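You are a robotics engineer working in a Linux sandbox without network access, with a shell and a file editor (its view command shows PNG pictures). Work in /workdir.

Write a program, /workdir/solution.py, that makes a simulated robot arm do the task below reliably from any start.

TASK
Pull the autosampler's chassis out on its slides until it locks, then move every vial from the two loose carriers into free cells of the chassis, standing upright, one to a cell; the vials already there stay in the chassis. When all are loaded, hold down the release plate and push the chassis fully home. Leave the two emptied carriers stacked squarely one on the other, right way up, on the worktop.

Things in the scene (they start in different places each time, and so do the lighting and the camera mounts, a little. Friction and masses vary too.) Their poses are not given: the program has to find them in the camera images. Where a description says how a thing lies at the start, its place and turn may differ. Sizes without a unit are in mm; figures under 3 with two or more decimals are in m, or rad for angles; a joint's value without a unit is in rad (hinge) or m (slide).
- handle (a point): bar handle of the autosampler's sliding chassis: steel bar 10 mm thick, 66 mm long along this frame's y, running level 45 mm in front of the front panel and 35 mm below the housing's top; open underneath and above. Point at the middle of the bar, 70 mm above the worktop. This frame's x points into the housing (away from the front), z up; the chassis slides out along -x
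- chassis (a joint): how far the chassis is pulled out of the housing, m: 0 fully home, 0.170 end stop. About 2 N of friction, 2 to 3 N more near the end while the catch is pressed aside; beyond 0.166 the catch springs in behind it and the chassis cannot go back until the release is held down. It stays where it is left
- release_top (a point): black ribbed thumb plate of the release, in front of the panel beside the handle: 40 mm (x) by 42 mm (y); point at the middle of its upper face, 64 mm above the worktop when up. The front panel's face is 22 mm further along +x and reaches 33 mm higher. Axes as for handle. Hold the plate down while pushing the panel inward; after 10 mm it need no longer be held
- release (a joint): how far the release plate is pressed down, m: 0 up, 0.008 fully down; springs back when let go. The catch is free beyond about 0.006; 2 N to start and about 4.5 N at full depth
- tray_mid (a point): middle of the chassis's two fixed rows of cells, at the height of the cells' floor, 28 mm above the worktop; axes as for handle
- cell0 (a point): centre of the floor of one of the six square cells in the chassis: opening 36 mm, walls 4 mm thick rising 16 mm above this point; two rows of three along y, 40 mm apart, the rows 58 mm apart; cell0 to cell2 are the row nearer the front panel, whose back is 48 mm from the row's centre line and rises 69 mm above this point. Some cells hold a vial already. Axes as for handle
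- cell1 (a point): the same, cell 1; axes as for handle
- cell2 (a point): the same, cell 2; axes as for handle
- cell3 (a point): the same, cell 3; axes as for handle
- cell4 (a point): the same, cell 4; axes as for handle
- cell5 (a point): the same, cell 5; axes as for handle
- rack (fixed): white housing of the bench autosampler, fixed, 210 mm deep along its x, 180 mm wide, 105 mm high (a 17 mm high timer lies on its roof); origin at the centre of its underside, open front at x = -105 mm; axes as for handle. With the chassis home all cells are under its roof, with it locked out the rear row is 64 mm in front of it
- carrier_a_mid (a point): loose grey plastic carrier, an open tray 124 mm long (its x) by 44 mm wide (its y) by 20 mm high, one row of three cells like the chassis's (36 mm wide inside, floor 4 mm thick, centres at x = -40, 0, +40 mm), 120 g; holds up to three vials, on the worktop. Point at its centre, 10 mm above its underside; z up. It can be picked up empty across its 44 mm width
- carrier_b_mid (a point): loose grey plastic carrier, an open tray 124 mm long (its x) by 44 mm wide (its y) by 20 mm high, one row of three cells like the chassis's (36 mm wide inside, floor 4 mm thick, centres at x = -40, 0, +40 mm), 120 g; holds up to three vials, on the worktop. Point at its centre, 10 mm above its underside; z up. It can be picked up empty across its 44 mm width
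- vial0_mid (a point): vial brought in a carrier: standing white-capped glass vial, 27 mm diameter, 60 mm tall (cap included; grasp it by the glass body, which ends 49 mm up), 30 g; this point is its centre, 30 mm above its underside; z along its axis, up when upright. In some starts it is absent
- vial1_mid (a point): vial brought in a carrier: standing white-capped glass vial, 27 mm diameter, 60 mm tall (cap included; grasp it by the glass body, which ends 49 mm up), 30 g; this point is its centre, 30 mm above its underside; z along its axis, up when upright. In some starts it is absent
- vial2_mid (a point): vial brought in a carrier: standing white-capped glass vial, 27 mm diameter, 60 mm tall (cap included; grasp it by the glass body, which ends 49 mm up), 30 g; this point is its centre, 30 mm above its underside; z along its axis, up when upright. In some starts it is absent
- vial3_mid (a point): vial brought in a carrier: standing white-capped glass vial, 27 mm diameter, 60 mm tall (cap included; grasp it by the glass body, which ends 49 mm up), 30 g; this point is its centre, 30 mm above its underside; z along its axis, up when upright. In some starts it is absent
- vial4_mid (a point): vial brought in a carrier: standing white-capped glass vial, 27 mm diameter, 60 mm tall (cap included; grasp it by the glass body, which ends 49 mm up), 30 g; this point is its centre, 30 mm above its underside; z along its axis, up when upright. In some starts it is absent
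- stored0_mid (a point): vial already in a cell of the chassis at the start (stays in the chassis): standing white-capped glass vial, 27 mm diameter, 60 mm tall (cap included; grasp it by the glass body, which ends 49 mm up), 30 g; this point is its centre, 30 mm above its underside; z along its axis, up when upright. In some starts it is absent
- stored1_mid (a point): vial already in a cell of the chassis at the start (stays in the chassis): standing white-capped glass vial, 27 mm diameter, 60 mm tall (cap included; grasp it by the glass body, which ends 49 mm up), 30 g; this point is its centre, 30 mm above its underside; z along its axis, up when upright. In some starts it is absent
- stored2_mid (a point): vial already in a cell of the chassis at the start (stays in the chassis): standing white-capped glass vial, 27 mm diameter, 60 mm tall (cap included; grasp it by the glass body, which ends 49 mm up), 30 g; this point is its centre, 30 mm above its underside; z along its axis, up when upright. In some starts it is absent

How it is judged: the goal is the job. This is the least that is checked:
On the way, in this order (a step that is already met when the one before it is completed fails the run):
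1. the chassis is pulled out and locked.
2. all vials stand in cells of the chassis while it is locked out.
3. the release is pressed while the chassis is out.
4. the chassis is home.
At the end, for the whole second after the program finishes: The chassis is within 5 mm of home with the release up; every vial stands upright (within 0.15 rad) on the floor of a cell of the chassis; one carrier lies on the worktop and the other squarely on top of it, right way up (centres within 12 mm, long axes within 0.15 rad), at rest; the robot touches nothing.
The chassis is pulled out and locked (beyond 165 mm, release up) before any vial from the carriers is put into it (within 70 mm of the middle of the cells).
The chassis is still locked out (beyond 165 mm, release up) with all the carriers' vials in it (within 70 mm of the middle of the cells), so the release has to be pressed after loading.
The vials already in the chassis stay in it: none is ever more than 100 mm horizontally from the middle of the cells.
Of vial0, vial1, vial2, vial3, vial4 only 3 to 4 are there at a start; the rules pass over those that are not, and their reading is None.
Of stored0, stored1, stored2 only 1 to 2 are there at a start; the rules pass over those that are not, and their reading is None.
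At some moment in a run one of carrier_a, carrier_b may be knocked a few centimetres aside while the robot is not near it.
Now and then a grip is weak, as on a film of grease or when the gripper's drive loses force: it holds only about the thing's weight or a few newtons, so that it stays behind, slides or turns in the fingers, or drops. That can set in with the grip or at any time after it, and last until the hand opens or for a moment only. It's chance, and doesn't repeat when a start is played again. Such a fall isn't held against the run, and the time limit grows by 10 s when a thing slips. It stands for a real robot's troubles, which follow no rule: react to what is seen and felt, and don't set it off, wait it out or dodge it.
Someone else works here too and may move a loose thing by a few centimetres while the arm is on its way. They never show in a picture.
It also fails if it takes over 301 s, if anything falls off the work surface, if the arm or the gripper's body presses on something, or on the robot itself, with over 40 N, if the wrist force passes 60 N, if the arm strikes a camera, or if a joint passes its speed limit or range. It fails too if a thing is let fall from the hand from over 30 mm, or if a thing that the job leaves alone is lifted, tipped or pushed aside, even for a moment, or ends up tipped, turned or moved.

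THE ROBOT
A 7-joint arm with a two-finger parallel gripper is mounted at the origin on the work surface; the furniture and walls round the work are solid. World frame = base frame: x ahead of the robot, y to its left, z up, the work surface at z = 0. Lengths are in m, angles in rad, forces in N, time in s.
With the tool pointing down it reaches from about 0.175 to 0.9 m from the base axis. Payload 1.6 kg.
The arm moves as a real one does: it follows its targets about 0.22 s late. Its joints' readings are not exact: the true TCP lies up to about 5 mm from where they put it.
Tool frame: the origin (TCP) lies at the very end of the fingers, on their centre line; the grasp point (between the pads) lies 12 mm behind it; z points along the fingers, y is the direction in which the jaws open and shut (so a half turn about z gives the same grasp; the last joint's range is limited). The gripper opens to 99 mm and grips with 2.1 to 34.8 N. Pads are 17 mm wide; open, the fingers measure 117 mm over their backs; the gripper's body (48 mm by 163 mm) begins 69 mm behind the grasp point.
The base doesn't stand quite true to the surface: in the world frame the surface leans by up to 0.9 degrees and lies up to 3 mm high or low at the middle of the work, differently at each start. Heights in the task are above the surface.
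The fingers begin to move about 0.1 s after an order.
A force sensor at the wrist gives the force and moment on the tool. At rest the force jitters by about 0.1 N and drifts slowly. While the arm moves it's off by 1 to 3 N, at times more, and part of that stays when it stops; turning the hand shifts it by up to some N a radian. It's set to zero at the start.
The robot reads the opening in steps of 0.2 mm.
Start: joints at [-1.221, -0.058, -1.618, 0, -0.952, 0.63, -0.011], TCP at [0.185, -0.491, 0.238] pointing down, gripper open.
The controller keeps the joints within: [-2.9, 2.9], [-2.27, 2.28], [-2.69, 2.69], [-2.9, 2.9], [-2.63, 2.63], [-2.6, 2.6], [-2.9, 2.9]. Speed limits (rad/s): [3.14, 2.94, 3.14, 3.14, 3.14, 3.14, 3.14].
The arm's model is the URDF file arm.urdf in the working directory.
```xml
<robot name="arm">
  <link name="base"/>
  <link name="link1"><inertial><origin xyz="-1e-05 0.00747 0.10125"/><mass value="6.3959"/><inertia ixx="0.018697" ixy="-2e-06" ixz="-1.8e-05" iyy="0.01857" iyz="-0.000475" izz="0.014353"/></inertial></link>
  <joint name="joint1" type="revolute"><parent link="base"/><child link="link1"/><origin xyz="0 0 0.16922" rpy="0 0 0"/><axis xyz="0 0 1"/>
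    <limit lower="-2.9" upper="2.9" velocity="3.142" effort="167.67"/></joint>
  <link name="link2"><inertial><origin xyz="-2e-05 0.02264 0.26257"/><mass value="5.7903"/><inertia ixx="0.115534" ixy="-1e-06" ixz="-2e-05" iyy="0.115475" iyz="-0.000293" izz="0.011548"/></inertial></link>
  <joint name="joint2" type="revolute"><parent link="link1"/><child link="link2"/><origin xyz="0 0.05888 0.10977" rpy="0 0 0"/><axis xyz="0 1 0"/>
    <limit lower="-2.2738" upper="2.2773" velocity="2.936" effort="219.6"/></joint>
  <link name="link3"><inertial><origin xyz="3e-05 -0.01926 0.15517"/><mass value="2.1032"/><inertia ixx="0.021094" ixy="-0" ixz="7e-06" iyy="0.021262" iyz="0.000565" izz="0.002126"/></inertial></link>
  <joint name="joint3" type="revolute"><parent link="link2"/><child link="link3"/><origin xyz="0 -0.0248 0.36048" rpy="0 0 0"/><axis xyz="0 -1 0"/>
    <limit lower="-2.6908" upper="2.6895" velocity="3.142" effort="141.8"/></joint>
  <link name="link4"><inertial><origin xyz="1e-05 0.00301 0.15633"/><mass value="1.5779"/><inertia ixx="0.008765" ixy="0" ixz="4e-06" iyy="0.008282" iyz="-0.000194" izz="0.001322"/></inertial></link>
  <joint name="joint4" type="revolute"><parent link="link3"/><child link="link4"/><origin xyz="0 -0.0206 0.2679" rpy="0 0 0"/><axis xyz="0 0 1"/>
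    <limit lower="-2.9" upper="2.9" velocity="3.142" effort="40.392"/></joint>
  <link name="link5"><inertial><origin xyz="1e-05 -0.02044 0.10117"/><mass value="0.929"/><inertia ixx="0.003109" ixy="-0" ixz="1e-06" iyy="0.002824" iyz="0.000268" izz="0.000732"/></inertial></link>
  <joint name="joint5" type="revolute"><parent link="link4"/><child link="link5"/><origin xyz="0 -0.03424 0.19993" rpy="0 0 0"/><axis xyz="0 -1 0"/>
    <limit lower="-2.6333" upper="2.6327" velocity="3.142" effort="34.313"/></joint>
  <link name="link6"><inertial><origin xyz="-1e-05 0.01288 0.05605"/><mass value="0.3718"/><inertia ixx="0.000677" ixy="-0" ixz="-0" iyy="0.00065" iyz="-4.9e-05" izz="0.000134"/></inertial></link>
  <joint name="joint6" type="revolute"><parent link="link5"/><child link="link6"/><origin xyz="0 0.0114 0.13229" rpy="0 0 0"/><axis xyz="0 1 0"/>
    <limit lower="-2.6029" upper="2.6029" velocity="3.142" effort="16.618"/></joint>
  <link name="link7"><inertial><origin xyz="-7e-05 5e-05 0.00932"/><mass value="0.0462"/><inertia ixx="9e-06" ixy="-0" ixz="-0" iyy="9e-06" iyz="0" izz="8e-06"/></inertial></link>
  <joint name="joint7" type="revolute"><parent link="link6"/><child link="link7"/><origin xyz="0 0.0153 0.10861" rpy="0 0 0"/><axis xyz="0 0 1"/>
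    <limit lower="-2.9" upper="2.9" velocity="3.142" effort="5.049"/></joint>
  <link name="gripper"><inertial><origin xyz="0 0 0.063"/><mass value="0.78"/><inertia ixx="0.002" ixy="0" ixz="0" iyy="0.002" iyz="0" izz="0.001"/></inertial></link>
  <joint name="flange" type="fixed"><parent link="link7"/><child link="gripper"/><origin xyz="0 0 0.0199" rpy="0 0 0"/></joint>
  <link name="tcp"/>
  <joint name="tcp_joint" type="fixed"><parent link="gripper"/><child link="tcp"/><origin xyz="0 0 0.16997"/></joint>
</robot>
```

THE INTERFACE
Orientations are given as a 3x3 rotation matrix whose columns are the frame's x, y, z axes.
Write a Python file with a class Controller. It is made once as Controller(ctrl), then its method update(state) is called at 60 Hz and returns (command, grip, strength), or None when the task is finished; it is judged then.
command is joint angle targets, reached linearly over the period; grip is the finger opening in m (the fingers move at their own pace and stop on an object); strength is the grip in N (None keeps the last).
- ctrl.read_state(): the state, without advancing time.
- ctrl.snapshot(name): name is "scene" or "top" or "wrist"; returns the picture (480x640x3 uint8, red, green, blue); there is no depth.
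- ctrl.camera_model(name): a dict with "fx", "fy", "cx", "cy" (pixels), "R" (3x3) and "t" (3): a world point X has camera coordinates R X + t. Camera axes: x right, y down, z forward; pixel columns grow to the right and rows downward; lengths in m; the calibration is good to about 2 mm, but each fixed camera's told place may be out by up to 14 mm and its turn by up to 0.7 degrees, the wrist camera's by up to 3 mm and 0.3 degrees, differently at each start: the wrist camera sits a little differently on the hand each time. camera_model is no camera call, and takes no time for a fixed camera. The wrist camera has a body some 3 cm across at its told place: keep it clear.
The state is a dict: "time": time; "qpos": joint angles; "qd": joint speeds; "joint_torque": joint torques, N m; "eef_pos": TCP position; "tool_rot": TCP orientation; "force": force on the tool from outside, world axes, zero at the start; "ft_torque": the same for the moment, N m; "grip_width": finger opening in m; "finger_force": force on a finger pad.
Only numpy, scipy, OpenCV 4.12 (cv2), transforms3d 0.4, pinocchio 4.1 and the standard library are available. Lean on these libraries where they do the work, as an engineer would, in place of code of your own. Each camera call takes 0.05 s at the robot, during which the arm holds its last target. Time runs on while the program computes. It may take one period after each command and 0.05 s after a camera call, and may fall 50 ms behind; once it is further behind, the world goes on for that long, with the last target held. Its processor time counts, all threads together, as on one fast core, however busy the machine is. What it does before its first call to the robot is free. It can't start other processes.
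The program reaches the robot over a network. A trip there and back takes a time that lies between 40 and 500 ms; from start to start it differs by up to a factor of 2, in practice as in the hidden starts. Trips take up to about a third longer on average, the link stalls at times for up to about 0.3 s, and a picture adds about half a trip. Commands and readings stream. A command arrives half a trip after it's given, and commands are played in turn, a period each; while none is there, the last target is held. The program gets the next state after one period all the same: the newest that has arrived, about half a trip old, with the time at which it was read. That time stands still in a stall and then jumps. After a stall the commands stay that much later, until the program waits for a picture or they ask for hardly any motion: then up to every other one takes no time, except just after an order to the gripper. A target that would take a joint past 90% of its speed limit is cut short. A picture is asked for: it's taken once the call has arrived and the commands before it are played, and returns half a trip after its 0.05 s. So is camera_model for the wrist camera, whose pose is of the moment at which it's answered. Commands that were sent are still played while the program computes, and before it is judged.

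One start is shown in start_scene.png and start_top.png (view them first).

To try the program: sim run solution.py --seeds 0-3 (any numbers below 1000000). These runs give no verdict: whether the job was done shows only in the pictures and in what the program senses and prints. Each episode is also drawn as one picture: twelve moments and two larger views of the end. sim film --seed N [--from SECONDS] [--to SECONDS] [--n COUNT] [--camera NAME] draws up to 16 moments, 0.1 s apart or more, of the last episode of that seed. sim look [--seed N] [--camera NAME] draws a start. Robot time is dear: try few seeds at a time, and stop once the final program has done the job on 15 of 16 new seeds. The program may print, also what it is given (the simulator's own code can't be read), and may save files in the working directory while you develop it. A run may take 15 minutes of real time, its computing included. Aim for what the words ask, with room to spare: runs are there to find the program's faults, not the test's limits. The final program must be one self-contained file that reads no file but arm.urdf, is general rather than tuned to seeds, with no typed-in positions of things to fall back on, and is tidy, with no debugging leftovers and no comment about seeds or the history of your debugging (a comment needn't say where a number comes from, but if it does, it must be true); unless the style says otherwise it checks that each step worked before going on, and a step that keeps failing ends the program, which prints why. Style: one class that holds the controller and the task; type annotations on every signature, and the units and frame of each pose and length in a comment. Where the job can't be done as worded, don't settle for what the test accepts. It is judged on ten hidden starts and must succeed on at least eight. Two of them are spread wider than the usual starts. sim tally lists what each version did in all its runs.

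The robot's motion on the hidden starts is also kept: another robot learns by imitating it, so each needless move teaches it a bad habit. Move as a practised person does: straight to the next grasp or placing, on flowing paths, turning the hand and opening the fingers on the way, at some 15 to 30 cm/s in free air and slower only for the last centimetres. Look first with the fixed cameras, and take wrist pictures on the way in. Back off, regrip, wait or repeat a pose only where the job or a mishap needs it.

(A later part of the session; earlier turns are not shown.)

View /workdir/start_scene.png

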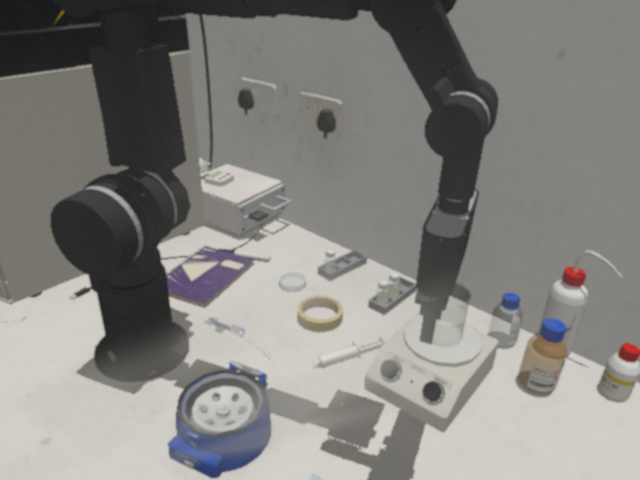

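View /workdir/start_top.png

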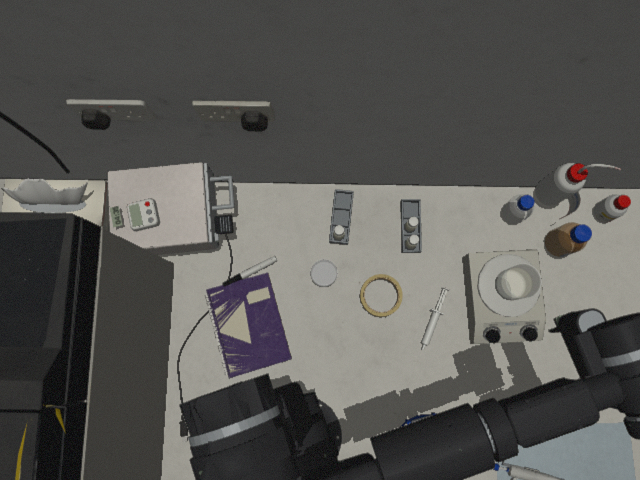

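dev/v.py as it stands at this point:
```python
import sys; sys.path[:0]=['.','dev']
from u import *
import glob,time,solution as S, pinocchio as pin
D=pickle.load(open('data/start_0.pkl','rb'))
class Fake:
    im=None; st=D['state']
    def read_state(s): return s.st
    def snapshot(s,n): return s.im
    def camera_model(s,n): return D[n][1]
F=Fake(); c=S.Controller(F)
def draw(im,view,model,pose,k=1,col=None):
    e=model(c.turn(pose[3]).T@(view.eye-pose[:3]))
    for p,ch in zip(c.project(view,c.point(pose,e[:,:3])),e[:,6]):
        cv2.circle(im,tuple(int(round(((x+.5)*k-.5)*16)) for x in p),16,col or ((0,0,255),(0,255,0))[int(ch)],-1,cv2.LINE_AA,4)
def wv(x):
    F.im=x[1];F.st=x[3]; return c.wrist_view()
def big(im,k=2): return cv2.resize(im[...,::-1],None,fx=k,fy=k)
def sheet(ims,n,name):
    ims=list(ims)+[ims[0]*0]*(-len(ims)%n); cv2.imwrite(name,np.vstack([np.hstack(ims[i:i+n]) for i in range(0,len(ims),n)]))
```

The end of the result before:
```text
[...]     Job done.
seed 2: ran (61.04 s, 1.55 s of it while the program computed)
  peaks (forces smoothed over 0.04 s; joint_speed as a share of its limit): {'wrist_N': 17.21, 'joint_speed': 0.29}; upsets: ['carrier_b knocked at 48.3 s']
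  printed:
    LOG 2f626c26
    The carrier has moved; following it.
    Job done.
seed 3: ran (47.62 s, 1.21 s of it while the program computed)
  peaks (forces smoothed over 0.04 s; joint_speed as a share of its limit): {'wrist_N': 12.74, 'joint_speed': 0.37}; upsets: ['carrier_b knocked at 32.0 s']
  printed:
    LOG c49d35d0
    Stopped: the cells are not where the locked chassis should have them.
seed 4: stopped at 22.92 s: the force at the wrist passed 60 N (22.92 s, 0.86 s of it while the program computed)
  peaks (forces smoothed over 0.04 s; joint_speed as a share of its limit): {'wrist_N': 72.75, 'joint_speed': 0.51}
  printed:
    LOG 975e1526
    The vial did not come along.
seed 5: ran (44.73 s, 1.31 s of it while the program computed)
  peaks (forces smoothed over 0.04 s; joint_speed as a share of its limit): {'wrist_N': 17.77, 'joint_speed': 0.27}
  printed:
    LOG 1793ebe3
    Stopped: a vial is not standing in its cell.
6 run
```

```bash
cd /workdir; python dev/rep.py 4; cp m1.png m4.png; python dev/rep.py 3 x | tail -22; cp m1.png m3.png; python dev/rep.py 5 x; cp m1.png m5.png
```

View /workdir/m4.png

View /workdir/m3.png

View /workdir/m5.png

```text
  0.20 PIC top 
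  0.53 PIC wrist update
  0.00 open_chassis/move                                            [ 0.1853 -0.4911  0.2383] w0.0991 prevpeak 0.0 [0. 0. 0.]
  3.97 open_chassis/look/arrive/until                               [0.416  0.032  0.1682] w0.0341 prevpeak 3.5 [ 0.6 -1.7 -1.1]
  5.04 PIC wrist open_chassis
          fit closed_edges open_chassis [0.4994 0.1243 0.0038 1.4697] d [12.4  1.4  3.8 13.9] 0.59
  4.75 open_chassis/move                                            [0.4559 0.1238 0.155 ] w0.0341 prevpeak 2.5 [ 1.4 -0.4  0.4]
  5.98 open_chassis/arrive/until                                    [0.4975 0.1244 0.1059] w0.0341 prevpeak 2.4 [ 1.5 -1.  -0. ]
  6.31 open_chassis/close/until                                     [0.5019 0.124  0.0681] w0.0341 prevpeak 1.9 [ 0.7 -0.8 -0.4]
  6.68 open_chassis/move                                            [0.5034 0.124  0.0655] w0.0119 prevpeak 1.4 [ 2.  -8.8  2.5]
  8.22 open_chassis/feel                                            [ 0.4883 -0.0305  0.0659] w0.0098 prevpeak 12.0 [-1.6  7.2 10.1]
  8.47 open_chassis/let_go/until                                    [ 0.4866 -0.0475  0.0658] w0.0100 prevpeak 14.9 [-0.5  9.7  7.6]
  8.59 empty_carrier/see_carrier/move                               [ 0.4866 -0.048   0.0658] w0.0111 prevpeak 15.2 [-0.2 11.6  8.8]
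  9.56 empty_carrier/see_carrier/look/arrive/until                  [ 0.4837 -0.0567  0.1108] w0.0301 prevpeak 14.7 [ 1.6 -0.8  1.1]
 10.18 PIC wrist see_carrier
          fit carrier_edges locate_carrier [ 0.4939 -0.0761  0.0031  0.2584] d [ 1.7 -5.5 -0.6 18.4] 0.65
          fit cap_edges vial_in [ 0.4552 -0.0865  0.0671  0.    ] d [ 0.  -0.1  0.   0. ] 0.79
          fit cap_edges vial_in [ 0.5322 -0.0659  0.0671  0.    ] d [-0.4  0.   0.   0. ] 0.78
  9.86 empty_carrier/pick_vial/take/move                            [ 0.4787 -0.0727  0.1104] w0.0420 prevpeak 2.4 [ 0.9 -0.7  0.6]
 10.97 empty_carrier/pick_vial/take/arrive/until                    [ 0.4616 -0.0844  0.0731] w0.0420 prevpeak 2.2 [2.  0.5 0.7]
 11.29 empty_carrier/pick_vial/take/close/until                     [ 0.4576 -0.0852  0.0371] w0.0420 prevpeak 2.2 [ 1.1 -0.1 -0.5]
 11.65 empty_carrier/place_vial/move                                [ 0.4592 -0.0857  0.0348] w0.0265 prevpeak 1.6 [0.9 0.1 2.5]
 12.29 empty_carrier/place_vial/look/arrive/until                   [ 0.4576 -0.0854  0.0638] w0.0090 prevpeak 7.3 [ 0.6  0.4 -1.4]
 13.07 PIC wrist place_vial
 12.79 empty_carrier/see_carrier/move                               [ 0.4568 -0.0782  0.1407] w0.0004 prevpeak 2.8 [ 1.6 -0.4  0.4]
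 13.53 empty_carrier/see_carrier/look/arrive/until                  [ 0.4617 -0.0786  0.1373] w0.0004 prevpeak 1.7 [ 1.2 -0.3  0.3]
 14.22 PIC wrist see_carrier
          fit carrier_edges locate_carrier [ 0.4944 -0.0766  0.0031  0.2492] d [ 0.5 -0.5  0.  -9.2] 0.79
          fit cap_edges vial_in [ 0.4596 -0.0854  0.0671  0.    ] d [4.  1.1 0.  0. ] 0.84
          fit cap_edges vial_in [ 0.5328 -0.0661  0.0671  0.    ] d [-0.4  0.6  0.   0. ] 0.82
 13.89 empty_carrier/pick_vial/take/move                            [ 0.4768 -0.0797  0.1089] w0.0395 prevpeak 2.1 [ 1.6  0.  -0.3]
 14.99 empty_carrier/pick_vial/take/arrive/until                    [ 0.4654 -0.0839  0.0722] w0.0420 prevpeak 2.3 [0.5 0.  0.1]
 15.30 empty_carrier/pick_vial/take/close/until                     [ 0.462  -0.084   0.0373] w0.0420 prevpeak 2.2 [ 1.7  0.2 -0.5]
 15.66 empty_carrier/place_vial/move                                [ 0.4635 -0.0846  0.0348] w0.0265 prevpeak 1.8 [ 1.  -0.3  1.6]
 17.23 empty_carrier/place_vial/look/arrive/until                   [0.4267 0.0289 0.1556] w0.0265 prevpeak 7.5 [ 1.5 -0.9  0.2]
 17.98 PIC wrist place_vial
          fit cap_edges held_vial [0.3998 0.0935 0.1877 0.    ] d [-0.8  0.   0.   0. ] 0.70
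          fit tray_edges see_cells [ 0.4804 -0.0456  0.0025  1.4635] d [-1.9 -0.8 -1.2 -6.1] 0.77
          fit cap_edges vial_in [0.5075 0.0525 0.0905 0.    ] d [ 1.4 -0.8  0.   0. ] 0.85
 17.71 empty_carrier/place_vial/move                                [0.4053 0.0921 0.1555] w0.0265 prevpeak 2.5 [ 1.4  0.2 -0.2]
 19.42 empty_carrier/place_vial/until                               [0.4706 0.0571 0.078 ] w0.0265 prevpeak 2.3 [ 0.2 -0.6 -0.8]
 19.75 empty_carrier/place_vial/let_go/until                        [0.4709 0.0569 0.0599] w0.0265 prevpeak 1.5 [ 0.5 -0.3 -0.5]
 20.02 empty_carrier/see_carrier/move                               [0.4713 0.0572 0.0582] w0.0276 prevpeak 3.2 [1.2 0.1 0.2]
 21.31 empty_carrier/see_carrier/look/arrive/until                  [ 0.4769 -0.0312  0.1195] w0.0414 prevpeak 1.9 [2.1 0.5 0.4]
 21.98 PIC wrist see_carrier
          fit carrier_edges locate_carrier [ 0.4941 -0.0766  0.0031  0.2492] d [-0.2  0.   0.   0. ] 0.79
          fit cap_edges vial_in [ 0.5323 -0.0664  0.0671  0.    ] d [-0.6  0.4  0.   0. ] 0.80
 21.70 empty_carrier/pick_vial/take/move                            [ 0.4797 -0.0777  0.1092] w0.0420 prevpeak 2.4 [ 1.2 -0.6  0.3]
          fit cap_edges vial_in [0.441  0.0306 0.0886 0.    ] d [-2.3  0.   0.   0. ] 0.73
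 19.48 PIC wrist see_carrier
          fit carrier_edges locate_carrier [ 0.4898 -0.2292 -0.0019  0.177 ] d [ 0.  -0.3  0.   3.1] 0.80
          fit cap_edges vial_in [ 0.5296 -0.2235  0.0621  0.    ] d [ 0.4 -1.4  0.   0. ] 0.74
 23.97 PIC wrist place_vial
          fit cap_edges held_vial [0.5184 0.089  0.1842 0.    ] d [-0.4  0.   0.   0. ] 0.68
          fit tray_edges place_vial [ 0.5098 -0.0689  0.0006  1.5858] d [0.1 0.5 0.  0. ] 0.39
 28.62 PIC wrist see_carrier
          fit carrier_edges locate_carrier [ 0.4831 -0.3173 -0.0025 -0.0344] d [ -0.9   0.1  -2.5 -15.4] 0.81
          fit cap_edges vial_in [ 0.4826 -0.3163  0.0615  0.    ] d [-0.5  1.   0.   0. ] 0.80
          fit cap_edges vial_in [ 0.5243 -0.3203  0.0615  0.    ] d [ 1.2 -1.6  0.   0. ] 0.75
 33.29 PIC wrist place_vial
          fit cap_edges held_vial [0.4787 0.0881 0.1841 0.    ] d [ 0.  -0.4  0.   0. ] 0.65
          fit tray_edges place_vial [ 0.5101 -0.0689  0.0006  1.5858] d [0.4 0.5 0.  0. ] 0.54
 37.98 PIC wrist see_carrier
          fit carrier_edges locate_carrier [ 0.4831 -0.3175 -0.0025 -0.0344] d [ 0.  -0.2  0.   0. ] 0.81
          fit cap_edges vial_in [ 0.5244 -0.3203  0.0615  0.    ] d [ 1.4 -1.4  0.   0. ] 0.73
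 42.87 PIC wrist place_vial
          fit cap_edges held_vial [0.439  0.0883 0.1842 0.    ] d [-0.4 -0.1  0.   0. ] 0.54
          fit tray_edges place_vial [ 0.5093 -0.069   0.0006  1.5858] d [-0.8 -0.1  0.   0. ] 0.56
 46.16 PIC wrist check_load
          fit tray_edges see_cells [ 0.5211 -0.0699  0.0013  1.5827] d [11.7 -0.9  0.6 -3.1] 0.56
  0.12 PIC top 
  0.53 PIC wrist update
  4.92 PIC wrist open_chassis
          fit closed_edges open_chassis [0.5052 0.1502 0.0025 1.5094] d [2.8 5.7 2.5 2.8] 0.58
 10.03 PIC wrist see_carrier
          fit carrier_edges locate_carrier [ 0.4628 -0.1244 -0.0012 -0.1516] d [ 2.6 -8.7 -3.8  6.1] 0.68
          fit cap_edges vial_in [ 0.4618 -0.1247  0.0628  0.    ] d [-1.  -0.4  0.   0. ] 0.80
          fit cap_edges vial_in [ 0.5013 -0.1297  0.0628  0.    ] d [-1.   0.8  0.   0. ] 0.82
 13.88 PIC wrist place_vial
          fit cap_edges held_vial [0.4088 0.1149 0.1861 0.    ] d [ 1.1 -0.4  0.   0. ] 0.61
          fit tray_edges see_cells [ 0.4949 -0.0192  0.0019  1.5094] d [ 0.1  0.3 -0.6  0. ] 0.66
          fit cap_edges vial_in [0.4376 0.0823 0.0899 0.    ] d [ 1.4 -3.3  0.   0. ] 0.77
          fit cap_edges vial_in [0.4802 0.1406 0.0899 0.    ] d [ 0.5 -0.4  0.   0. ] 0.88
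          fit cap_edges vial_in [0.4446 0.1435 0.0899 0.    ] d [4.9 0.  0.  0. ] 0.34
 18.31 PIC wrist see_carrier
          fit carrier_edges locate_carrier [ 0.4633 -0.1246 -0.0012 -0.1546] d [ 0.5 -0.3  0.  -3.1] 0.70
          fit cap_edges vial_in [ 0.47   -0.1235  0.0628  0.    ] d [6.7 1.1 0.  0. ] 0.34
          fit cap_edges vial_in [ 0.5017 -0.1297  0.0628  0.    ] d [-1.1  1.1  0.   0. ] 0.81
 22.15 PIC wrist place_vial
          fit cap_edges held_vial [0.473  0.082  0.1852 0.    ] d [ 0.4 -0.4  0.   0. ] 0.64
          fit tray_edges place_vial [ 0.4945 -0.019   0.0019  1.5094] d [-0.4  0.3  0.   0. ] 0.44
 26.35 PIC wrist see_carrier
          fit carrier_edges locate_carrier [ 0.4406 -0.2742 -0.0031 -0.1854] d [  5.5 -11.5  -5.6 -39.9] 0.66
          fit cap_edges vial_in [ 0.4026 -0.2687  0.0609  0.    ] d [ 1.4 -1.9  0.   0. ] 0.72
          fit cap_edges vial_in [ 0.4437 -0.2794  0.0609  0.    ] d [ 3.1 -5.2  0.   0. ] 0.33
          fit cap_edges vial_in [ 0.4773 -0.2809  0.0609  0.    ] d [-2.6  0.6  0.   0. ] 0.81
 30.82 PIC wrist place_vial
          fit cap_edges held_vial [0.5151 0.1375 0.1859 0.    ] d [-0.5 -0.6  0.   0. ] 0.63
          fit tray_edges place_vial [ 0.496  -0.0186  0.0019  1.5094] d [1.5 0.4 0.  0. ] 0.36
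 35.38 PIC wrist see_carrier
          fit carrier_edges locate_carrier [ 0.4406 -0.2742 -0.0025 -0.1854] d [ 0.  -0.   0.6  0. ] 0.68
          fit cap_edges vial_in [ 0.445  -0.2816  0.0615  0.    ] d [ 4.4 -7.4  0.   0. ] 0.35
          fit cap_edges vial_in [ 0.4775 -0.2806  0.0615  0.    ] d [-2.4  1.   0.   0. ] 0.77
 40.20 PIC wrist place_vial
          fit cap_edges held_vial [0.4361 0.142  0.1856 0.    ] d [ 0. -1.  0.  0.] 0.60
          fit tray_edges place_vial [ 0.4949 -0.019   0.0019  1.5094] d [0.4 0.  0.  0. ] 0.55
 43.28 PIC wrist check_load
          fit tray_edges see_cells [ 0.502  -0.0205  0.0006  1.5064] d [ 7.1 -1.5 -1.3 -3.1] 0.54
          fit cap_edges vial_in [0.5142 0.0797 0.0886 0.    ] d [-9.2  0.4  0.   0. ] 0.84
          fit cap_edges vial_in [0.4372 0.0815 0.0886 0.    ] d [-6.4 -3.   0.   0. ] 0.81
          fit cap_edges vial_in [0.5194 0.138  0.0886 0.    ] d [-7.7  0.8  0.   0. ] 0.84
          fit cap_edges vial_in [0.4805 0.1401 0.0886 0.    ] d [-6.7  0.3  0.   0. ] 0.90
          fit cap_edges vial_in [0.4402 0.144  0.0886 0.    ] d [-7.1  1.6  0.   0. ] 0.85
```

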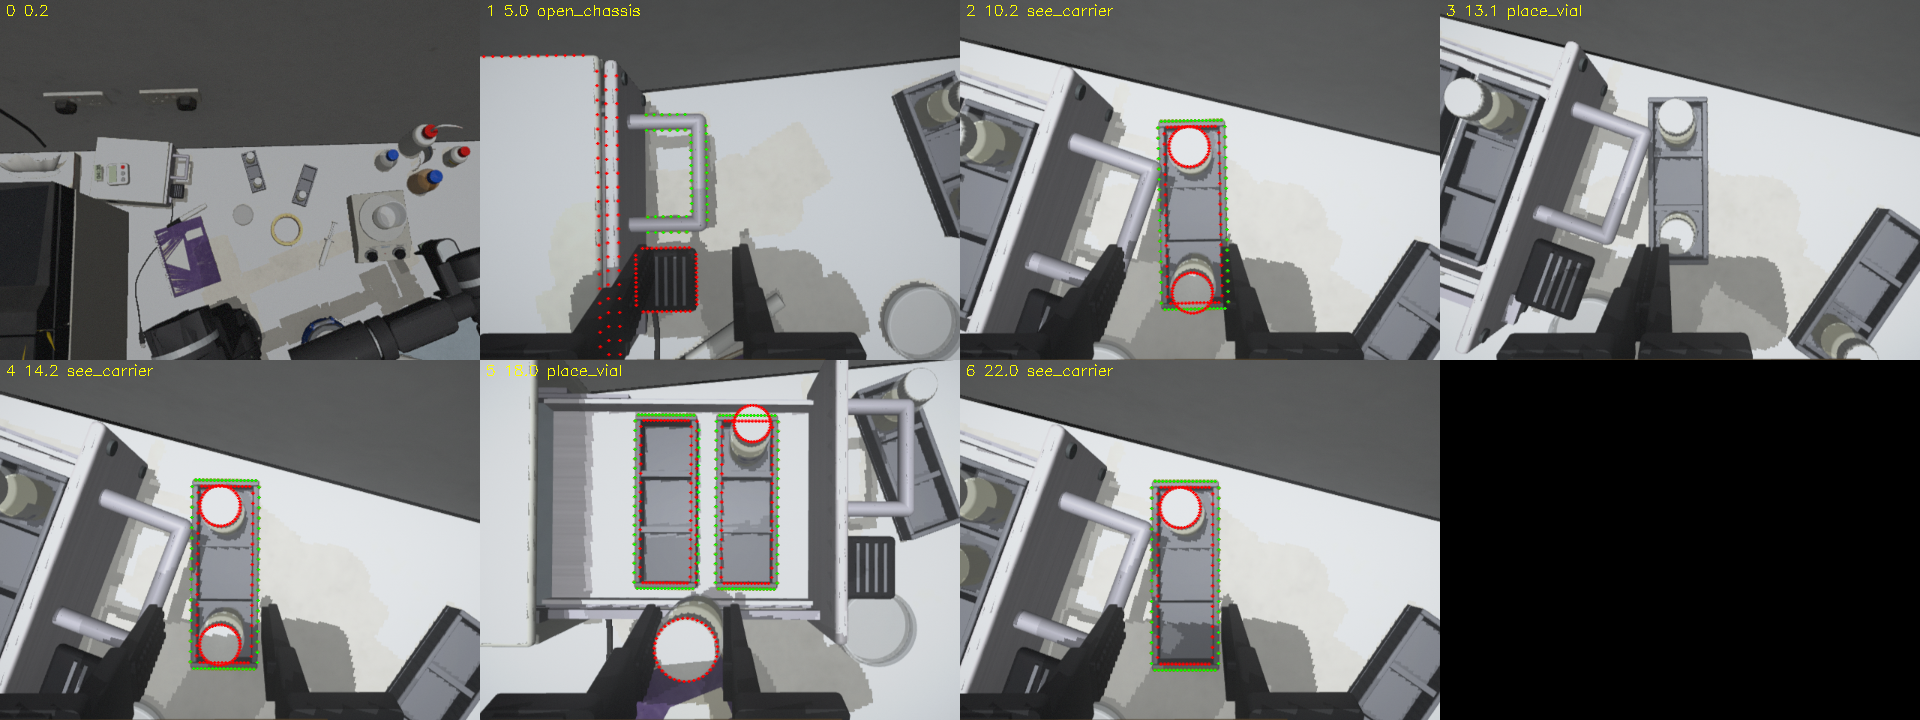

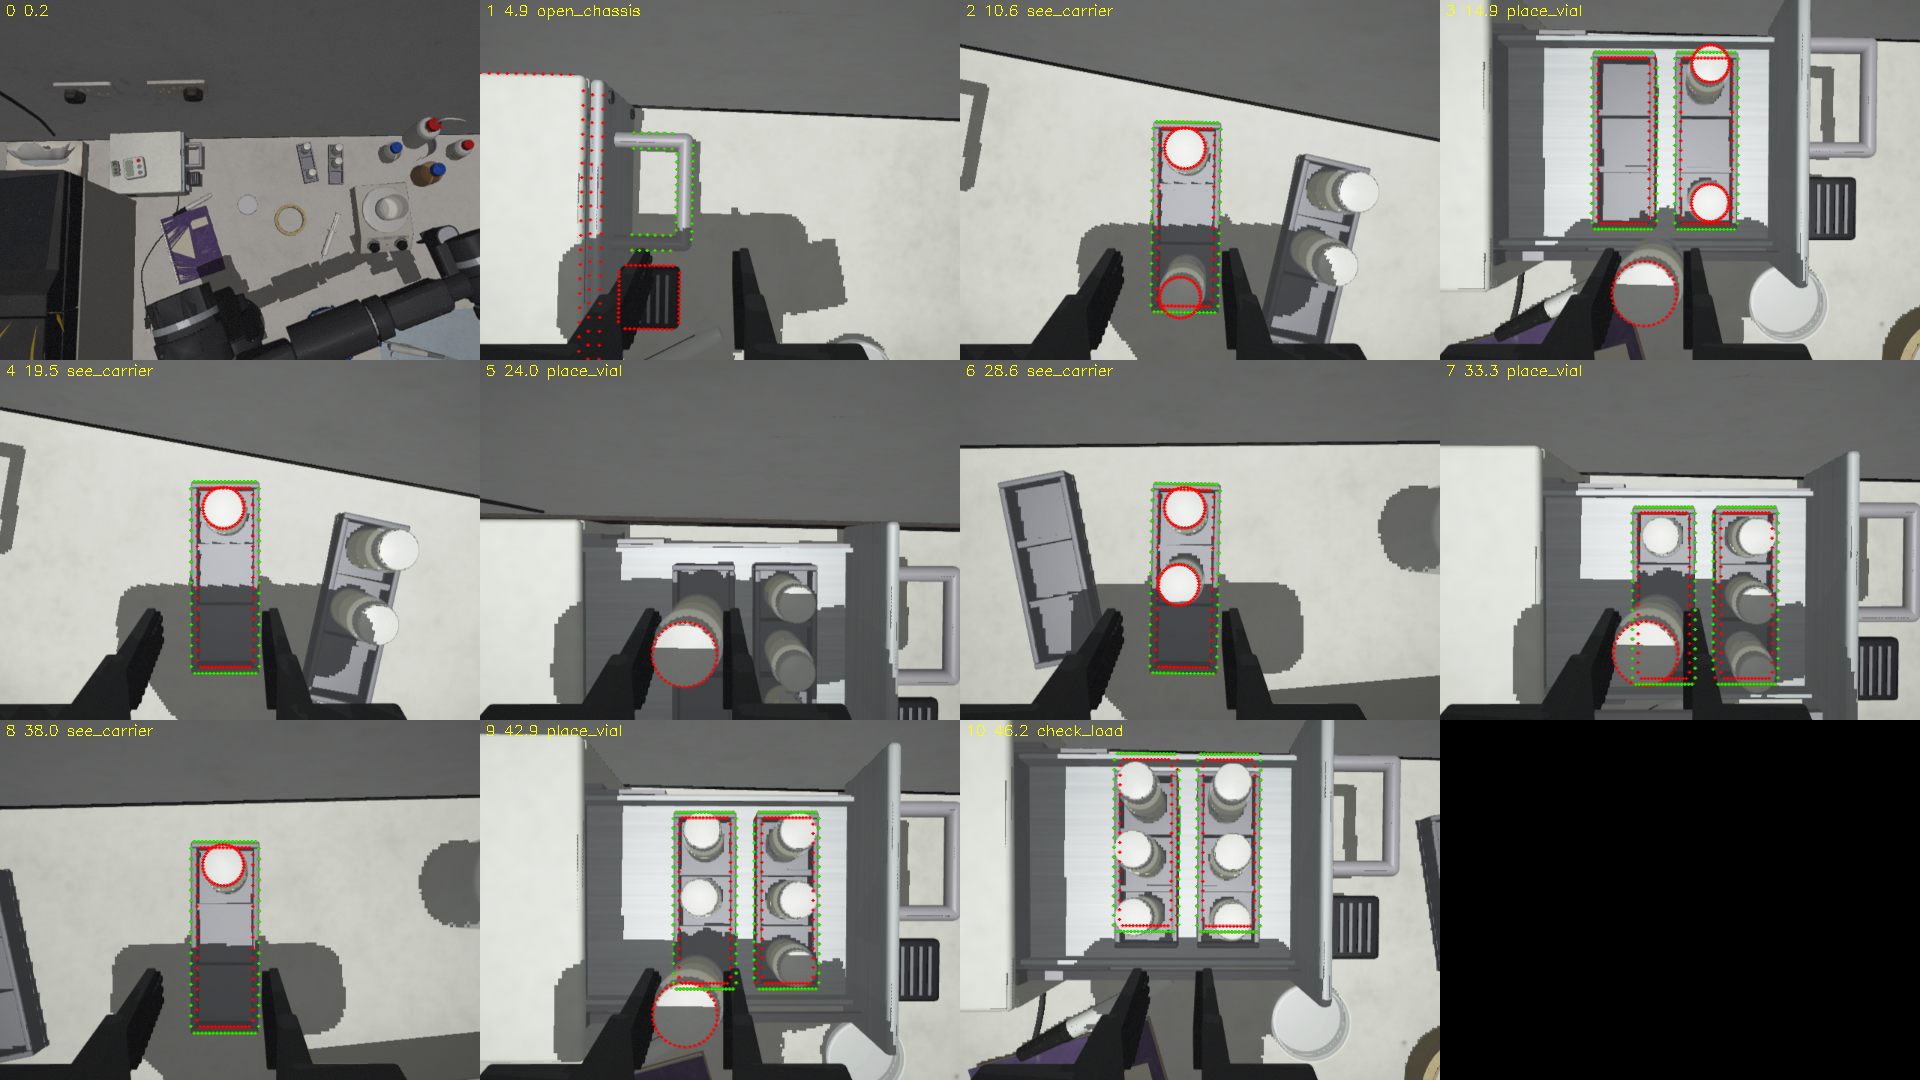

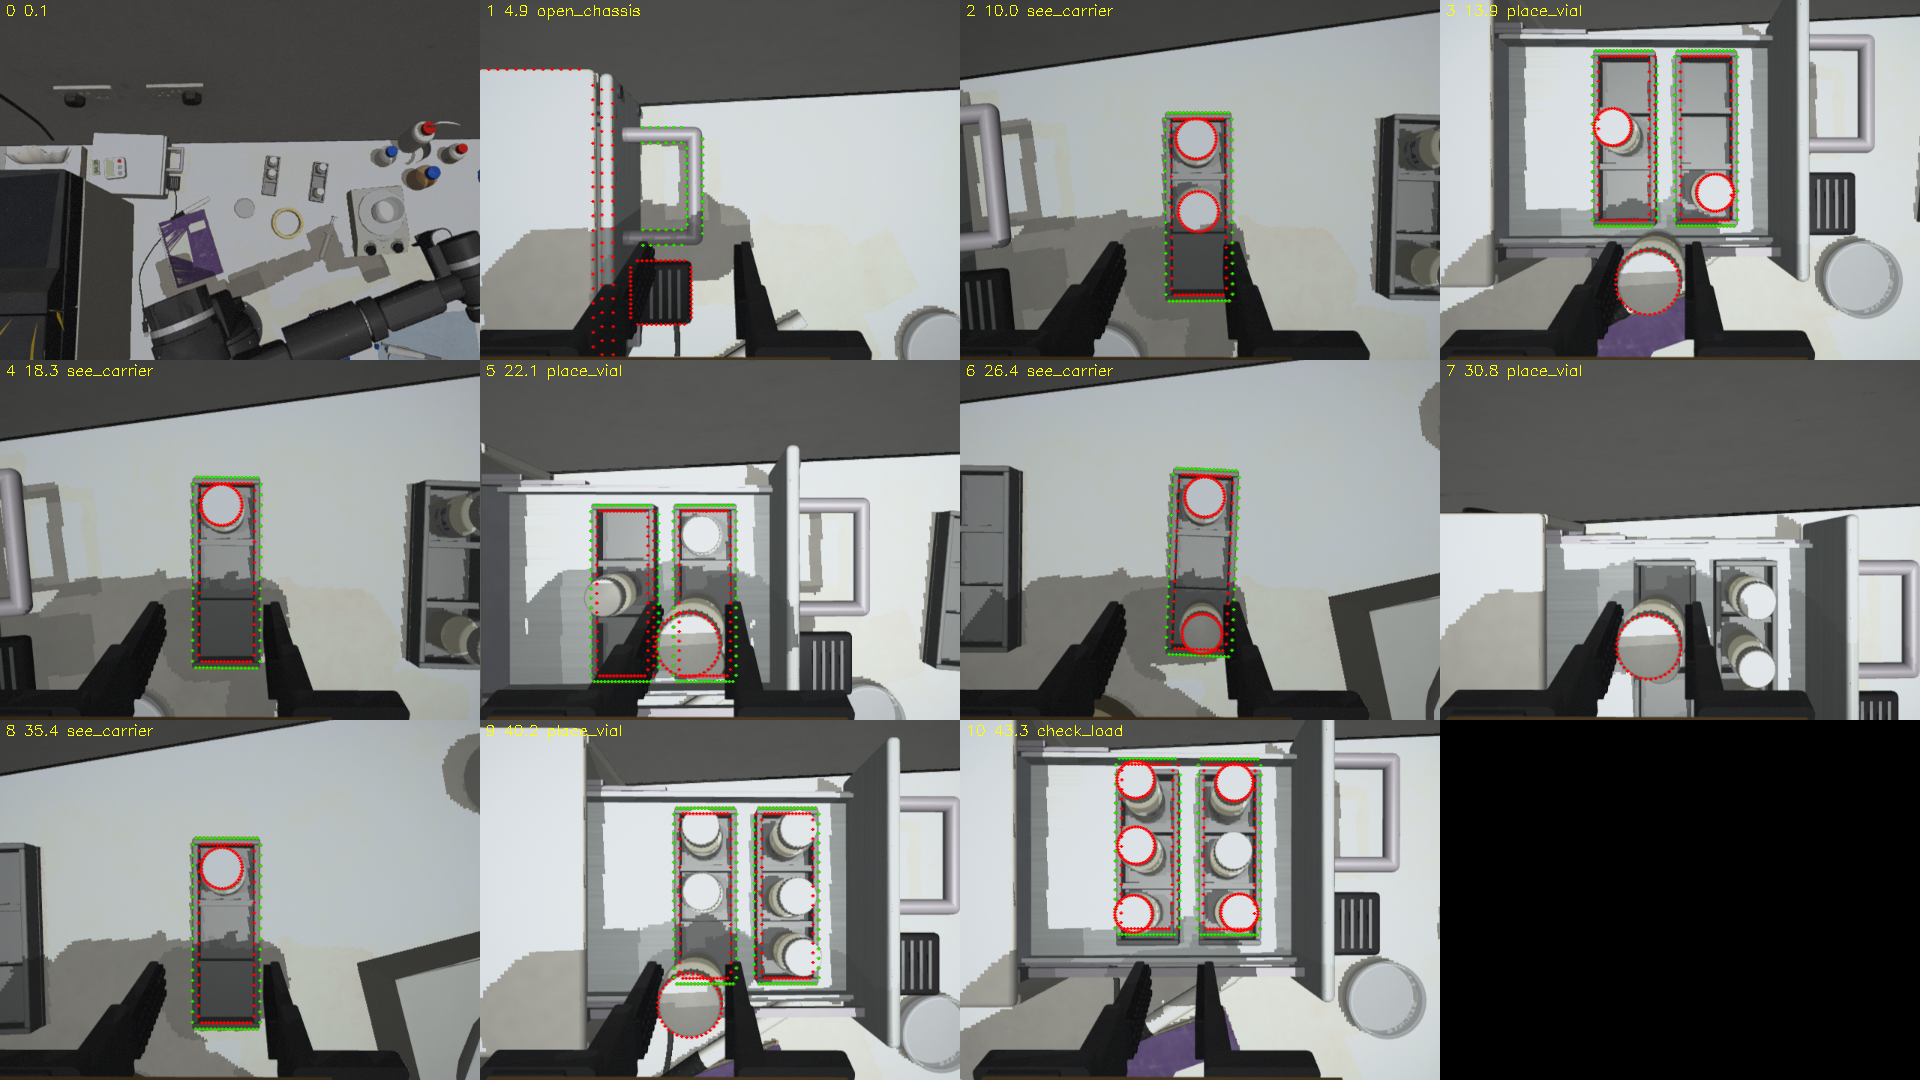

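```bash
cd /workdir; for s in $(seq 200 339); do sim look --seed $s --camera top >/dev/null; mv pics/look_*.png data/tl/s$s.png; done; cat > dev/t3.py <<'E'
from v import *
R=[]
for f in sorted(glob.glob('data/tl/*')):
    im=cv2.imread(f)[...,::-1].copy(); v=c.make_view(im,D['top'][1])
    try: c.chassis=p=c.find_chassis(v); fs=c.find_carriers(v)
    except RuntimeError as e: print(f,e); continue
    fs.sort(key=lambda x:-x[1]); ms=[c.fit(v,c.carrier_edges,x,.002,0,False)[1] for x in fs]
    if min(ms)<.56: print(f,ms,fs)
    o=c.point(p,(-.17,0,0)); cells=(c.point(fs[0],S.CARRIER_CELLS)-o)@c.turn(p[3])
    R.append((f,p,fs,cells))
pickle.dump(R,open('data/top.pkl','wb'))
for f,p,fs,cells in sorted(R,key=lambda r:-r[3][:,0].max())[:30]: print(f,(cells[:,:2]*1000).round().tolist())
P=np.array([r[1] for r in R]);A=np.array([r[2][0] for r in R]);B=np.array([r[2][1] for r in R])
for X in(P,A,B): print(np.percentile(X,[0,2,50,98,100],axis=0))
print(np.percentile(np.linalg.norm((A-B)[:,:2],axis=1),[0,2,10,50,100]))
for f,p,fs,cells in sorted(R,key=lambda r:r[2][1][1])[:10]: print(f,fs[1])
for f,p,fs,cells in sorted(R,key=lambda r:-r[1][1])[:6]: print(f,p)
E
python dev/t3.py
```

```text
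data/tl/look_100.png [0.6946856081485748, 0.5366960763931274] [array([ 0.3966, -0.2139,  0.    , -0.2938]), array([ 0.4468, -0.3545,  0.    , -0.0984])]
data/tl/look_91.png [0.6830143332481384, 0.5466273725032806] [array([ 0.4279, -0.1211,  0.    ,  0.0169]), array([ 0.4312, -0.3083,  0.    ,  0.1438])]
data/tl/s211.png [0.48144763708114624, 0.660537838935852] [array([0.2588, 0.1043, 0.    , 0.2839]), array([ 0.4471, -0.243 ,  0.    , -0.1869])]
data/tl/s241.png [0.6894485652446747, 0.537063717842102] [array([ 0.401 , -0.1755,  0.    , -0.1777]), array([ 0.4365, -0.3391,  0.    , -0.0191])]
data/tl/s253.png [0.7286819219589233, 0.4816766381263733] [array([ 0.4299, -0.1411,  0.    , -0.2431]), array([ 0.4788, -0.3209,  0.    ,  0.1109])]
data/tl/s256.png [0.6868889629840851, 0.5549190640449524] [array([ 0.4649, -0.2255,  0.    ,  0.1616]), array([ 0.4715, -0.3427,  0.    ,  0.1109])]
data/tl/s267.png [0.46184563636779785, 0.6831612288951874] [array([ 0.3626, -0.1584,  0.    , -0.0062]), array([ 0.3896, -0.2597,  0.    ,  0.2492])]
data/tl/s284.png [0.6301699280738831, 0.5598281919956207] [array([ 0.4515, -0.0666,  0.    ,  0.1075]), array([ 0.4148, -0.2   ,  0.    , -0.1131])]
data/tl/s291.png [0.4411161541938782, 0.6712518334388733] [array([0.388 , 0.4819, 0.    , 0.1217]), array([ 0.4159, -0.1222,  0.    ,  0.1647])]
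data/tl/s316.png [0.5431533753871918, 0.7246101200580597] [array([ 0.422 , -0.2105,  0.    ,  0.2409]), array([ 0.4723, -0.2884,  0.    ,  0.5194])]
data/tl/s317.png [0.5774518847465515, 0.5356095433235168] [array([ 0.4362, -0.1465,  0.    ,  0.3147]), array([ 0.3762, -0.2571,  0.    , -0.7401])]
data/tl/s318.png [0.47331351041793823, 0.6588081121444702] [array([0.3447, 0.4928, 0.    , 0.1109]), array([ 0.358 , -0.264 ,  0.    , -0.2985])]
data/tl/s324.png [0.6192657053470612, 0.5288570821285248] [array([ 0.4721, -0.1607,  0.    , -0.0578]), array([ 0.4239, -0.2737,  0.    , -0.3077])]
data/tl/s291.png [[517.0, 147.0], [527.0, 108.0], [536.0, 69.0]]
data/tl/s318.png [[478.0, 210.0], [487.0, 171.0], [496.0, 132.0]]
data/tl/s211.png [[149.0, 258.0], [160.0, 219.0], [170.0, 180.0]]
data/tl/s284.png [[30.0, 91.0], [32.0, 51.0], [34.0, 11.0]]
data/tl/s309.png [[16.0, 63.0], [15.0, 23.0], [14.0, -17.0]]
data/tl/s278.png [[-28.0, 96.0], [-7.0, 62.0], [15.0, 28.0]]
data/tl/s276.png [[-7.0, 110.0], [4.0, 71.0], [14.0, 33.0]]
data/tl/look_51.png [[-5.0, 65.0], [3.0, 26.0], [12.0, -13.0]]
data/tl/look_97.png [[-4.0, 62.0], [3.0, 23.0], [10.0, -16.0]]
data/tl/s283.png [[-12.0, 31.0], [-2.0, -8.0], [8.0, -47.0]]
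data/tl/s252.png [[-50.0, 86.0], [-22.0, 58.0], [6.0, 29.0]]
data/tl/look_48.png [[-33.0, 107.0], [-13.0, 72.0], [6.0, 37.0]]
data/tl/s212.png [[-46.0, 86.0], [-21.0, 54.0], [4.0, 23.0]]
data/tl/look_81.png [[2.0, 46.0], [-1.0, 6.0], [-4.0, -34.0]]
data/tl/s282.png [[-16.0, 84.0], [-8.0, 45.0], [0.0, 6.0]]
data/tl/s201.png [[-37.0, 70.0], [-19.0, 35.0], [-1.0, -1.0]]
data/tl/s206.png [[-50.0, 79.0], [-26.0, 47.0], [-2.0, 15.0]]
data/tl/s268.png [[-16.0, 68.0], [-9.0, 29.0], [-2.0, -10.0]]
data/tl/look_62.png [[-13.0, 64.0], [-8.0, 24.0], [-4.0, -16.0]]
data/tl/look_80.png [[-28.0, 154.0], [-17.0, 116.0], [-5.0, 78.0]]
data/tl/look_78.png [[-36.0, 63.0], [-21.0, 26.0], [-7.0, -12.0]]
data/tl/s220.png [[-9.0, 95.0], [-11.0, 55.0], [-13.0, 15.0]]
data/tl/look_68.png [[-10.0, 56.0], [-10.0, 16.0], [-9.0, -24.0]]
data/tl/look_103.png [[-17.0, 82.0], [-14.0, 42.0], [-10.0, 2.0]]
data/tl/s247.png [[-65.0, 63.0], [-41.0, 31.0], [-18.0, -1.0]]
data/tl/s298.png [[-21.0, 94.0], [-36.0, 57.0], [-52.0, 20.0]]
data/tl/s329.png [[-52.0, 135.0], [-36.0, 98.0], [-21.0, 61.0]]
data/tl/look_99.png [[-79.0, 79.0], [-51.0, 50.0], [-23.0, 22.0]]
data/tl/s336.png [[-66.0, 40.0], [-46.0, 5.0], [-26.0, -29.0]]
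data/tl/s259.png [[-57.0, 81.0], [-42.0, 44.0], [-26.0, 8.0]]
[[0.4369 0.0687 0.     1.3729]
 [0.4475 0.0754 0.     1.427 ]
 [0.4797 0.1241 0.     1.5512]
 [0.5099 0.1829 0.     1.6756]
 [0.5221 0.1882 0.     1.7088]]
[[ 0.2588 -0.3105  0.     -0.6009]
 [ 0.3822 -0.2457  0.     -0.4566]
 [ 0.4341 -0.1386  0.      0.0316]
 [ 0.4738 -0.0443  0.      0.595 ]
 [ 0.4755  0.4928  0.      0.7677]]
[[ 0.3279 -0.3979  0.     -0.7401]
 [ 0.3436 -0.3812  0.     -0.4482]
 [ 0.4281 -0.2665  0.     -0.0047]
 [ 0.4758 -0.1883  0.      0.5201]
 [ 0.4825 -0.1222  0.      0.6177]]
[0.0727 0.0777 0.0922 0.1258 0.7569]
data/tl/look_56.png [ 0.4525 -0.3979  0.      0.0123]
data/tl/s260.png [ 0.4367 -0.3961  0.      0.0823]
data/tl/look_79.png [ 0.448  -0.3955  0.      0.114 ]
data/tl/s259.png [ 0.451  -0.3915  0.      0.0424]
data/tl/look_72.png [ 0.4644 -0.381   0.     -0.0123]
data/tl/look_95.png [ 0.4441 -0.3661  0.      0.1146]
data/tl/s255.png [ 0.4481 -0.363   0.     -0.0216]
data/tl/look_100.png [ 0.4468 -0.3545  0.     -0.0984]
data/tl/look_74.png [ 0.4355 -0.3529  0.      0.0399]
data/tl/s224.png [ 0.4379 -0.3511  0.      0.2569]
data/tl/s256.png [0.4862 0.1882 0.     1.5489]
data/tl/look_71.png [0.5025 0.1875 0.     1.6772]
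data/tl/look_86.png [0.4566 0.1874 0.     1.4577]
data/tl/s310.png [0.4434 0.1837 0.     1.7088]
data/tl/s338.png [0.4827 0.1829 0.     1.5639]
data/tl/look_61.png [0.4897 0.1822 0.     1.6206]
```

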